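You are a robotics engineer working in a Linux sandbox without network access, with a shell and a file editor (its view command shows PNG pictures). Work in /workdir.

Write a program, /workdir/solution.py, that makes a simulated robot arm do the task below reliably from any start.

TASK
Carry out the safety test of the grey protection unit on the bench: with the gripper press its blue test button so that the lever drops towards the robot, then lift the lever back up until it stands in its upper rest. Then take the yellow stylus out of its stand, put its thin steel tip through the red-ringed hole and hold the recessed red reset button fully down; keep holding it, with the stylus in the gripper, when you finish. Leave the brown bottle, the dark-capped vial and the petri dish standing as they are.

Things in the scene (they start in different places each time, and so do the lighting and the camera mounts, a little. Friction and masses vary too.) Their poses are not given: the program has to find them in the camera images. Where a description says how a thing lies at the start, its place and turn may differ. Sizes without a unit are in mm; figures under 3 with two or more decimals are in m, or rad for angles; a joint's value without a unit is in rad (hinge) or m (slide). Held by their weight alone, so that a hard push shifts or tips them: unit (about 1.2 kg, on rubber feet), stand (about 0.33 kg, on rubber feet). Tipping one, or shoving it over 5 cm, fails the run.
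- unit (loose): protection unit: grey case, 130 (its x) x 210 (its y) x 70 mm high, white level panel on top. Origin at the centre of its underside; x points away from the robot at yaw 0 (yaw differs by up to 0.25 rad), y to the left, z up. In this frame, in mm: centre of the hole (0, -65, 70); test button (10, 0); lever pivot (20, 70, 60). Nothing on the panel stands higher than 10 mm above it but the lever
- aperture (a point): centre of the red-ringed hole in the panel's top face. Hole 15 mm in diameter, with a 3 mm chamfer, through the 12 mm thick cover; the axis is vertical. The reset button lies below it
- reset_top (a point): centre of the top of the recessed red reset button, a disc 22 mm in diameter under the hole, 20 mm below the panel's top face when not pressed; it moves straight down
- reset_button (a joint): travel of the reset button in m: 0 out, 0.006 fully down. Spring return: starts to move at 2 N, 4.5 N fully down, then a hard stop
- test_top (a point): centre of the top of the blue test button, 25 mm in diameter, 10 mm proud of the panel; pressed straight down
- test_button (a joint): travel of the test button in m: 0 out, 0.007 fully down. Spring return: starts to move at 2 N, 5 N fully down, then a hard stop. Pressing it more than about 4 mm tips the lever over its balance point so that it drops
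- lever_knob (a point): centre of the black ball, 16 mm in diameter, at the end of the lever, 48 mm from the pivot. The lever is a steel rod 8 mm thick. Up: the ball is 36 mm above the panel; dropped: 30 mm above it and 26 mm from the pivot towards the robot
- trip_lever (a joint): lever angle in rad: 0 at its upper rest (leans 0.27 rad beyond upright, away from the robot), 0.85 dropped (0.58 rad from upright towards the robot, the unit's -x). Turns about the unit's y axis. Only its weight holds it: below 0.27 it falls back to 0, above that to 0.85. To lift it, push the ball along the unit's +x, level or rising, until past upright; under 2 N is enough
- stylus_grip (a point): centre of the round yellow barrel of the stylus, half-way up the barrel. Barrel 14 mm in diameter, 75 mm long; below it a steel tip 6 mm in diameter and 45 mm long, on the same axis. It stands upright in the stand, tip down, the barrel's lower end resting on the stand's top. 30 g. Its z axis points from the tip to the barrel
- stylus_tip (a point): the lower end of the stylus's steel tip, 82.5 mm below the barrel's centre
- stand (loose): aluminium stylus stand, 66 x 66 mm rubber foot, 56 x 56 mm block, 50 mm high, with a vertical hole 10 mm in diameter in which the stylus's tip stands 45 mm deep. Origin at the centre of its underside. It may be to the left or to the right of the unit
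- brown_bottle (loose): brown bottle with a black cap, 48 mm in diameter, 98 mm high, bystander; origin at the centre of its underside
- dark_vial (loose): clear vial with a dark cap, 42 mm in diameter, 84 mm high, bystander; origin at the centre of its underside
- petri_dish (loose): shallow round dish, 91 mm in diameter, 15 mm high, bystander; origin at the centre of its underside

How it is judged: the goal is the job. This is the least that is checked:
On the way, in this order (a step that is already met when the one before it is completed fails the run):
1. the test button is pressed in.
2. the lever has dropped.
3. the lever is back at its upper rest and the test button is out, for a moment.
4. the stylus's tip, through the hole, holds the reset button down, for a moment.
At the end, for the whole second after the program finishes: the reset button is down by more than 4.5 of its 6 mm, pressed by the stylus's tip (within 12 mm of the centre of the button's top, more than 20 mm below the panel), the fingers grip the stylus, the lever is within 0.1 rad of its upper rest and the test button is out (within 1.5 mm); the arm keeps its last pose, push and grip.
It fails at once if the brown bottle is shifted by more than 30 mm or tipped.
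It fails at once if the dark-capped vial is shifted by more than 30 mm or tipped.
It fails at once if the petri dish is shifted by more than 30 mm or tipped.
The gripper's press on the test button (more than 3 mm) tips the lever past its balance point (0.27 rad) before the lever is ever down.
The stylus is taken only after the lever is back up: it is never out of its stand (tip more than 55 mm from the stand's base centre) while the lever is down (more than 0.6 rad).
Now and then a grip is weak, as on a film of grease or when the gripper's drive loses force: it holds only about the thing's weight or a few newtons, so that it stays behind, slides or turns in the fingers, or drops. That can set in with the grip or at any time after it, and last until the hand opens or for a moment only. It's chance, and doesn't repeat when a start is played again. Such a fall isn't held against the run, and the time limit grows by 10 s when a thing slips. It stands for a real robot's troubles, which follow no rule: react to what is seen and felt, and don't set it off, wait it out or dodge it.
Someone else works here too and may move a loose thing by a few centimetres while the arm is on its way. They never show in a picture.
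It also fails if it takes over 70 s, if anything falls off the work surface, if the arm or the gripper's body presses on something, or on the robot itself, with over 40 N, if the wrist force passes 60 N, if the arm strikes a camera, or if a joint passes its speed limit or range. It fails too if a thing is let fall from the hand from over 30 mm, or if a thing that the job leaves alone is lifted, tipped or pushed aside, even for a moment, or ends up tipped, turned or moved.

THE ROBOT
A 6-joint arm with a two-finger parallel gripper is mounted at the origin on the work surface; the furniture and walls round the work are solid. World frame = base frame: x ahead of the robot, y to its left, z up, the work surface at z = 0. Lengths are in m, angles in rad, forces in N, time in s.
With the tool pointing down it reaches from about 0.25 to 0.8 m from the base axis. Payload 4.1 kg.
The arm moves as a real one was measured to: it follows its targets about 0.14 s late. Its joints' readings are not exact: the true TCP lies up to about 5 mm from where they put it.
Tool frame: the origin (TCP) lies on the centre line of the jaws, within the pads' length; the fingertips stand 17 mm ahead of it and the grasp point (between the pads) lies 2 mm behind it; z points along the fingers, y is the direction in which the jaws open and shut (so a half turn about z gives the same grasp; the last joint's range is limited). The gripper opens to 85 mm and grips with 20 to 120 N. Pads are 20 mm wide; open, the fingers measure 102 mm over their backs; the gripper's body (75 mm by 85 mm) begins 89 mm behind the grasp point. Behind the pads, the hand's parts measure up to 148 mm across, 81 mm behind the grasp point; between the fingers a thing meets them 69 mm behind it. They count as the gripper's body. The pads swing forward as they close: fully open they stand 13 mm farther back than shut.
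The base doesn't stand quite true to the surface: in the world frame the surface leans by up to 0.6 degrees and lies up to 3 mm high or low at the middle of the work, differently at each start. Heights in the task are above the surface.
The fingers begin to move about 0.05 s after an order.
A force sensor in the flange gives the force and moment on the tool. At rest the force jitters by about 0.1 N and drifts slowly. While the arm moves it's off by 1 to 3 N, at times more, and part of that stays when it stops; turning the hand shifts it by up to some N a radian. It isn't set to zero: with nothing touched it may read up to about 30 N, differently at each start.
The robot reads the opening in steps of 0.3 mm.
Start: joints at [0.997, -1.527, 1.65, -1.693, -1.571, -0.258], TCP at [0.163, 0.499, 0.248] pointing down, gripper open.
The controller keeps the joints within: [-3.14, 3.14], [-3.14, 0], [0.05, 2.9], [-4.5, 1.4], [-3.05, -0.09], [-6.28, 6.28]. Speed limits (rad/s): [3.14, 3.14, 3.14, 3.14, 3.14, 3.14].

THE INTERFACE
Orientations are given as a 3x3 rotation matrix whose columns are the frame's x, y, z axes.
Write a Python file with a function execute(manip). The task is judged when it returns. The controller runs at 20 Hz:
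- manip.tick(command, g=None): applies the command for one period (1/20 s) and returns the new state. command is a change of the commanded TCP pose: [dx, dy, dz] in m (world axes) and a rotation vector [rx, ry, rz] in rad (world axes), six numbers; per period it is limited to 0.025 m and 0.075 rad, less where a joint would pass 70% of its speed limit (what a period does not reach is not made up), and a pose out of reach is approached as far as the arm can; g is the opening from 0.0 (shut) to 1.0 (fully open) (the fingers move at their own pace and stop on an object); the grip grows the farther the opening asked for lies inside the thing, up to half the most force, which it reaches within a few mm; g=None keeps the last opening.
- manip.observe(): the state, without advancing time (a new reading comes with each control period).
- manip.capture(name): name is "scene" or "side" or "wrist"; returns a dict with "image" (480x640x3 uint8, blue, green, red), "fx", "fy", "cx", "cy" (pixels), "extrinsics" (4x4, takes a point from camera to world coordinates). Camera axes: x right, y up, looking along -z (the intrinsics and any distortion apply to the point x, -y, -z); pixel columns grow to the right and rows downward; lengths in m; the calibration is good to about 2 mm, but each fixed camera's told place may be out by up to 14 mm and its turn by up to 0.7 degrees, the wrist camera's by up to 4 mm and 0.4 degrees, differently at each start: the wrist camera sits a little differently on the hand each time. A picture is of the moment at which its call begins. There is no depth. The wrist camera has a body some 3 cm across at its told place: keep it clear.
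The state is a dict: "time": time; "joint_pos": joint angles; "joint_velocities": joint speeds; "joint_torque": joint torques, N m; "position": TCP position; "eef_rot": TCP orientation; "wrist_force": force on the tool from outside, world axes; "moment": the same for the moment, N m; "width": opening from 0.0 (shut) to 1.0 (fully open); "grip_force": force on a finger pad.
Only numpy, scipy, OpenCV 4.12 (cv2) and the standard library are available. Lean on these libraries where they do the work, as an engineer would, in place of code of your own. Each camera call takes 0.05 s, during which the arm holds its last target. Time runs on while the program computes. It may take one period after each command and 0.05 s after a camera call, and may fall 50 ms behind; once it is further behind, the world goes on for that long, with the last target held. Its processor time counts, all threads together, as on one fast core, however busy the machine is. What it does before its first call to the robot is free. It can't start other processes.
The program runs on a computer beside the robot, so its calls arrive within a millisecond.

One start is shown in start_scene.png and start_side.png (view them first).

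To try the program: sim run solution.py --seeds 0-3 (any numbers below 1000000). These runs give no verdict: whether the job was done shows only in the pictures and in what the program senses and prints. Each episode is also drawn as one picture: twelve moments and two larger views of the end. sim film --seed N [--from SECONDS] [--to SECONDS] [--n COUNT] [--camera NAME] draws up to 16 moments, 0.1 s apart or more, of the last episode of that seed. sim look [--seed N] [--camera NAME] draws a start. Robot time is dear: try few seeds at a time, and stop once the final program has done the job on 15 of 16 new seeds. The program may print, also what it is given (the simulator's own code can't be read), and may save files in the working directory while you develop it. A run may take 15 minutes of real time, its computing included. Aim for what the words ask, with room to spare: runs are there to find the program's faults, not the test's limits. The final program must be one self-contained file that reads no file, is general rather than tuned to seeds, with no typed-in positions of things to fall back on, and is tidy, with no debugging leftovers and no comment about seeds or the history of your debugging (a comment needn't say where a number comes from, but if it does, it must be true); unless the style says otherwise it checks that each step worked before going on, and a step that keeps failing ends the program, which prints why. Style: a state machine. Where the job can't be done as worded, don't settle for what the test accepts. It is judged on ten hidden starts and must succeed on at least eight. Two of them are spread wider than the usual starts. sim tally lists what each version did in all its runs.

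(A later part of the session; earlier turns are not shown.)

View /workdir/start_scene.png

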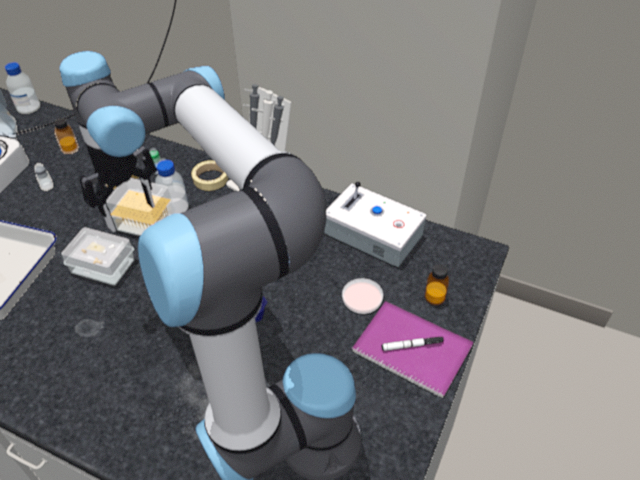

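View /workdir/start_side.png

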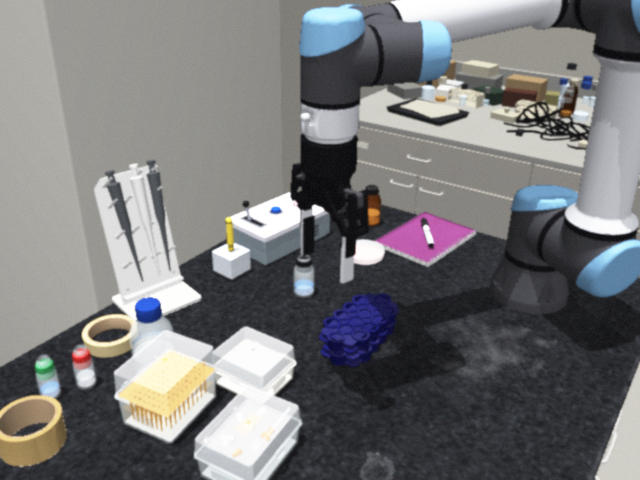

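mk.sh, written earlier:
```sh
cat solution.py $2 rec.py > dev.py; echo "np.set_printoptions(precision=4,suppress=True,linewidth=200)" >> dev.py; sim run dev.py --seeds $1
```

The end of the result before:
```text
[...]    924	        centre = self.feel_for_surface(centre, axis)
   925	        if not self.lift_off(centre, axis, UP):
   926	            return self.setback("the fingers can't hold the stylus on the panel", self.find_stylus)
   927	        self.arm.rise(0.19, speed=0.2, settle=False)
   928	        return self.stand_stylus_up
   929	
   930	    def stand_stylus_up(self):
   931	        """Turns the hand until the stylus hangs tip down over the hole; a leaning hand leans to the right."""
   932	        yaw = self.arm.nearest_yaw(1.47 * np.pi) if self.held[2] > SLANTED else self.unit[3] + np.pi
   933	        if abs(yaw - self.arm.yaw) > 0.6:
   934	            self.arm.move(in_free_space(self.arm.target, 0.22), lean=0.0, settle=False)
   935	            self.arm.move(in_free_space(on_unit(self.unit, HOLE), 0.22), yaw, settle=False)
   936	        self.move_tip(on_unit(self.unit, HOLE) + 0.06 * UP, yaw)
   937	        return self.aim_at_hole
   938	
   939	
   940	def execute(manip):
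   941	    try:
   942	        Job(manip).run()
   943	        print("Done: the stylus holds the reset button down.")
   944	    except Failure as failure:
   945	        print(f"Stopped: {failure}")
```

```bash
cd /workdir; python3 -c "
import pickle,numpy as np
t=pickle.load(open('d/t_153661.pkl','rb'))
T=[s for c,g,s in t if 7.5<s['time']<10]; zmin=min(s['position'][2] for s in T)
for s in T[8:44]: print(round(s['time'],2),round((zmin-s['position'][2])*1e3+7.15,1),s['wrist_force'][2].round(1),end=' | ')
"; sim film --seed 17 --from 8.3 --to 9.4 --n 12 --camera wrist
```

View /workdir/pics/part_4_17.png

```text
8.0 -8.9 -2.5 | 8.05 -8.5 -2.1 | 8.1 -7.9 -2.4 | 8.15 -7.3 -2.2 | 8.2 -6.6 -2.5 | 8.25 -5.9 -2.9 | 8.3 -5.2 -2.5 | 8.35 -4.5 -3.0 | 8.4 -3.8 -3.3 | 8.45 -3.1 -3.1 | 8.5 -2.4 -2.8 | 8.55 -1.7 -2.7 | 8.6 -1.0 -2.8 | 8.65 -0.3 -2.3 | 8.7 0.3 -0.9 | 8.75 0.9 0.7 | 8.8 1.6 0.4 | 8.85 2.0 0.6 | 8.9 2.5 0.9 | 8.95 2.9 0.8 | 9.0 3.3 0.6 | 9.05 3.7 0.7 | 9.1 4.1 0.8 | 9.15 4.5 1.3 | 9.2 4.9 1.0 | 9.25 5.4 1.5 | 9.3 5.7 1.8 | 9.35 6.1 1.6 | 9.4 6.5 2.3 | 9.45 6.9 5.3 | 9.5 7.1 11.9 | 9.55 7.2 16.2 | 9.6 7.0 12.0 | 9.65 7.0 7.7 | 9.7 6.9 6.2 | 9.75 6.9 5.6 | picture: /workdir/pics/part_4_17.png
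```

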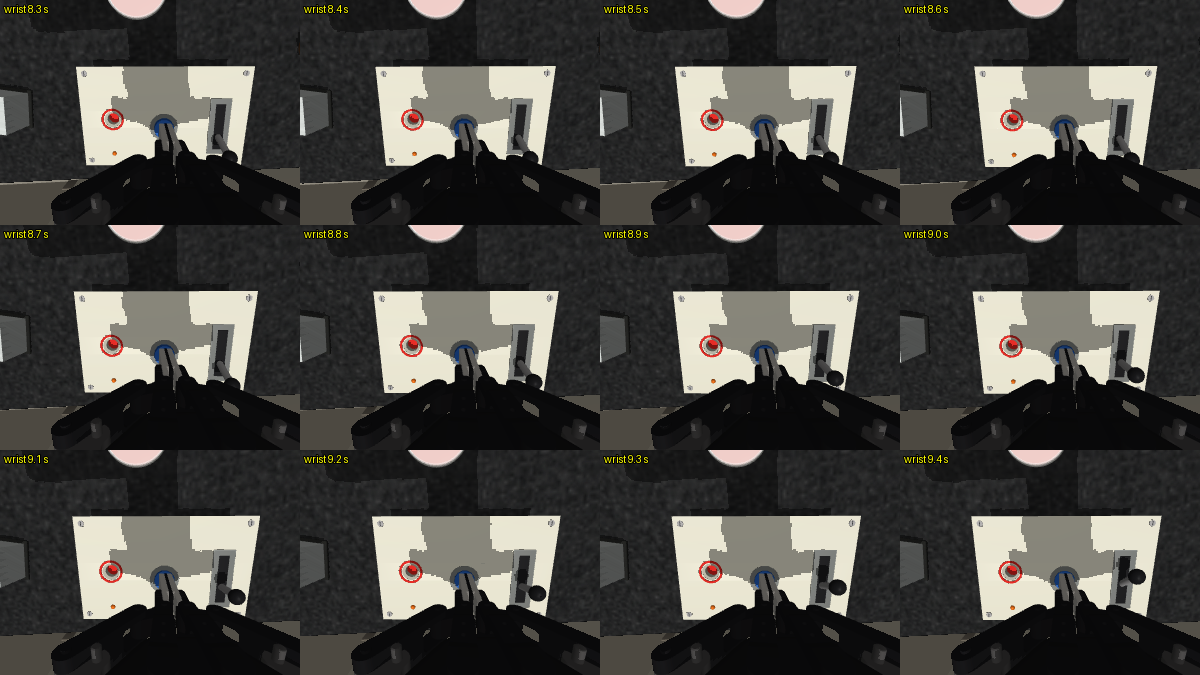

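```bash
cd /workdir; grep -v '#DEV' with_dev.py > solution.py; cat > e10.py <<'E'
import ed
from ed import *
rep('''calibrated on the unit's own markings. The camera is kept on the robot's side of the hand,
away from the wall. Lengths are in m, angles in rad, forces in N.''','''calibrated on the unit's own markings. The hand normally works with the camera on the robot's
side, away from the wall. A stylus that slips is gripped afresh; one that falls is picked up.
Lengths are in m, angles in rad, forces in N.''')
rep("# how much farther back","# about how much farther back")
rep("mask = sum(cv2.inRange(self.hsv, low, high) for low, high in COLOURS[colour])","mask = np.max([cv2.inRange(self.hsv, low, high) for low, high in COLOURS[colour]], axis=0)")
rep("for hull in hulls[:4] if","for hull in hulls if")
rep('''(33, 255, 255)) for saturation, value in ((110''','''(33, 255, 255))
               for saturation, value in ((110''')
rep("HOLD_FORCE = 9.5\n","HOLD_FORCE = 10.5\n")
rep("CARRY_HEIGHT = 0.120\nHOVER = 0.038\n","CARRY_HEIGHT = 0.120  # of the tip, above the bench\nHOVER = 0.038  # of the tip, above the hole\n")
rep('''        for _ in range(8):
            lacking = force - (self.force - unloaded)[2]
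            self.step(self.target - np.clip(lacking * 1.5e-5, -0.0002, 0.0002) * UP)''','''        for period in range(25):
            lacking = force - (self.force - unloaded)[2]
            if period >= 6 and abs(lacking) < 0.5:
                break
            self.step(self.target - np.clip(lacking * 2e-5, -0.0002, 0.0002) * UP)''')
rep("if load < 7.0 or","if load < HOLD_FORCE - 2.0 or")
rep('''self.renew_grip)
        return None
''','''self.renew_grip)
        print(f"Done: the stylus holds the reset button down with {load:.1f} N, "
              f"its tip {1000 * self.tip_depth():.0f} mm below the panel.")
        return None
''')
rep('''        print("Done: the stylus holds the reset button down.")\n''','')
rep('''        if self.sight_held() == np.inf:
            return False
        depth = on_unit(self.unit, HOLE)[2] - self.tip()[2]
        return RESET_DEPTH - 0.008 < depth < RESET_DEPTH + RESET_TRAVEL + 0.010
''','''        return self.sight_held() < np.inf and -0.008 < self.tip_depth() - RESET_DEPTH < RESET_TRAVEL + 0.010
''')
rep("    def aim_point(self):",'''    def tip_depth(self):
        return on_unit(self.unit, HOLE)[2] - self.tip()[2]

    def aim_point(self):''')
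rep("self.arm.target[2] + on_unit(self.unit, HOLE)[2] + HOVER - self.tip()[2]","self.arm.target[2] + self.tip_depth() + HOVER")
rep('''            slip = self.sight_held()
            if slip == np.inf:
                return self.setback("the stylus has fallen", ''','''            if self.sight_held() == np.inf:
                return self.setback("the stylus has fallen", ''')
rep('''        self.unit = next(unit for unit in (fit_unit(overview, ground), self.unit) if unit is not None)
''','''        unit = fit_unit(overview, ground)
        if unit is not None:
            self.unit = unit
''')
rep('''    def beside_unit(self, point):
        local = (point - self.unit[:3]) @ rotation(self.unit[3] * UP)
        return (np.abs(local) > UNIT_HALF_SIZE)[:2].any()

''','')
rep("def barrel_rims(",'''def beside_unit(unit, point):
    return (np.abs((point - unit[:3]) @ rotation(unit[3] * UP)) > UNIT_HALF_SIZE)[:2].any()


def barrel_rims(''')
rep("self.beside_unit(standing[0])","beside_unit(self.unit, standing[0])"); rep("self.beside_unit(patch)","beside_unit(self.unit, patch)")
rep("UNIT_HALF_SIZE","UNIT_EXTENT") if 0 else None
ed.s=ed.s.replace("UNIT_HALF_SIZE","UNIT_EXTENT")
rep('''    def check_lever(self, lowest):
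''','''    def sight_unit_again(self, lowest):
        """As sight_unit, once the stylus is out: the lever must still be up."""
''')
ed.s=ed.s.replace("check_lever(","sight_unit_again(")
rep("If that has not helped, lets the stylus lean over in the hole and picks it up from there.","If that has not helped, lets go of it in the hole and picks it up from there.")
rep('''    def pick_up_stylus(self):
''','''    def pick_up_stylus(self):
        """Grips the fallen stylus and raises it."""
''')
rep('''    def back_off(self):
''','''    def back_off(self):
        """Draws the tip out of the hole for another try."""
''')
rep('''    def release_in_stand(self):
''','''    def release_in_stand(self):
        """Lets go of the stylus in its stand for another grip."""
''')
rep("RESET_DEPTH, RESET_TRAVEL = 0.020, 0.006\n","RESET_DEPTH, RESET_TRAVEL = 0.020, 0.006\n")
save()
E
python3 e10.py; python3 -m pyflakes solution.py 2>&1 | head; awk 'length>120' solution.py
cat > xs.py <<'E'

WALL_X=0.60
def execute(manip):
    class W:
        state=0
        def observe(s): return manip.observe()
        def capture(s,n): return manip.capture(n)
        def tick(s,c,g=None):
            if s.state==1:
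                if g is not None and g>.2: s.state=2
                else: g=.1545
            return manip.tick(c,g)
    w=W(); j=Job(w); old=j.draw_stylus
    def draw_stylus():
        if w.state==0: w.state=1; j.arm.wait(4); firm=j.grip_is_firm; j.grip_is_firm=lambda: w.state==1 or firm()
        return old()
    j.draw_stylus=draw_stylus
    try: j.run()
    except Failure as e: print('Stopped',e)
E
bash mk.sh 3 xs.py
```

```text
seed 3: ran (36.5 s)
  peaks (forces smoothed over 0.04 s; joint_speed as a share of its limit): {'wrist_N': 17.02, 'joint_speed': 0.39}; upsets: ['unit was moved 25 mm at 2.8 s']
  printed:
      0.0 s  find_unit
      2.2 s  calibrate_camera
      6.0 s  press_test_button
     11.1 s  lift_lever
     15.9 s  find_stylus
     17.4 s  grip_stylus
     20.7 s  draw_stylus
             the grip on the stylus is weak
     21.9 s  release_in_stand
     22.8 s  grip_stylus
     25.1 s  draw_stylus
     27.1 s  carry_stylus
     28.7 s  aim_at_hole
     29.3 s  press_reset_button
     34.7 s  check_hold
    Done: the stylus holds the reset button down with 10.3 N, its tip 29 mm below the panel.
    log 154858
seed 3 drawn, picture: /workdir/pics/film_35_3.png
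1 run
```

```bash
cd /workdir; sim run solution.py --seeds 100-107 > f1.txt; grep -E '^seed|peaks|^             [a-z]|Done|Stopped|Error' f1.txt
```

```text
seed 100: ran (31.3 s)
  peaks (forces smoothed over 0.04 s; joint_speed as a share of its limit): {'wrist_N': 18.02, 'joint_speed': 0.39}
    Done: the stylus holds the reset button down with 10.3 N, its tip 27 mm below the panel.
seed 101: ran (32.95 s)
  peaks (forces smoothed over 0.04 s; joint_speed as a share of its limit): {'wrist_N': 17.99, 'joint_speed': 0.39}
    Done: the stylus holds the reset button down with 10.2 N, its tip 27 mm below the panel.
seed 102: ran (39.85 s)
  peaks (forces smoothed over 0.04 s; joint_speed as a share of its limit): {'wrist_N': 16.9, 'joint_speed': 0.39}; upsets: ['unit was moved 26 mm at 3.0 s']
             the grip on the stylus is weak
    Done: the stylus holds the reset button down with 10.4 N, its tip 28 mm below the panel.
seed 103: ran (31.55 s)
  peaks (forces smoothed over 0.04 s; joint_speed as a share of its limit): {'wrist_N': 18.83, 'joint_speed': 0.39}; upsets: ['unit was moved 18 mm at 2.9 s']
    Done: the stylus holds the reset button down with 10.3 N, its tip 28 mm below the panel.
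seed 104: ran (31.3 s)
  peaks (forces smoothed over 0.04 s; joint_speed as a share of its limit): {'wrist_N': 18.95, 'joint_speed': 0.39}
    Done: the stylus holds the reset button down with 10.2 N, its tip 26 mm below the panel.
seed 105: ran (36.95 s)
  peaks (forces smoothed over 0.04 s; joint_speed as a share of its limit): {'wrist_N': 16.26, 'joint_speed': 0.39}; upsets: ['unit was moved 29 mm at 4.0 s']
             the pictures of the unit disagree
    Done: the stylus holds the reset button down with 10.2 N, its tip 29 mm below the panel.
seed 106: ran (18.35 s)
  peaks (forces smoothed over 0.04 s; joint_speed as a share of its limit): {'wrist_N': 1.47, 'joint_speed': 0.39}
             the test button was not pressed home or the lever is up
             the test button was not pressed home or the lever is up
             the test button was not pressed home or the lever is up
             the test button was not pressed home or the lever is up
             the test button was not pressed home or the lever is up
    Stopped: press_test_button was tried 5 times; last trouble: the test button was not pressed home or the lever is up
seed 107: ran (31.9 s)
  peaks (forces smoothed over 0.04 s; joint_speed as a share of its limit): {'wrist_N': 20.71, 'joint_speed': 0.39}
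    Done: the stylus holds the reset button down with 10.3 N, its tip 28 mm below the panel.
seed 100 drawn, picture: /workdir/pics/film_43_100.png
seed 101 drawn, picture: /workdir/pics/film_43_101.png
seed 102 drawn, picture: /workdir/pics/film_43_102.png
seed 103 drawn, picture: /workdir/pics/film_43_103.png
seed 104 drawn, picture: /workdir/pics/film_43_104.png
seed 105 drawn, picture: /workdir/pics/film_43_105.png
seed 106 drawn, picture: /workdir/pics/film_43_106.png
seed 107 drawn, picture: /workdir/pics/film_43_107.png
```

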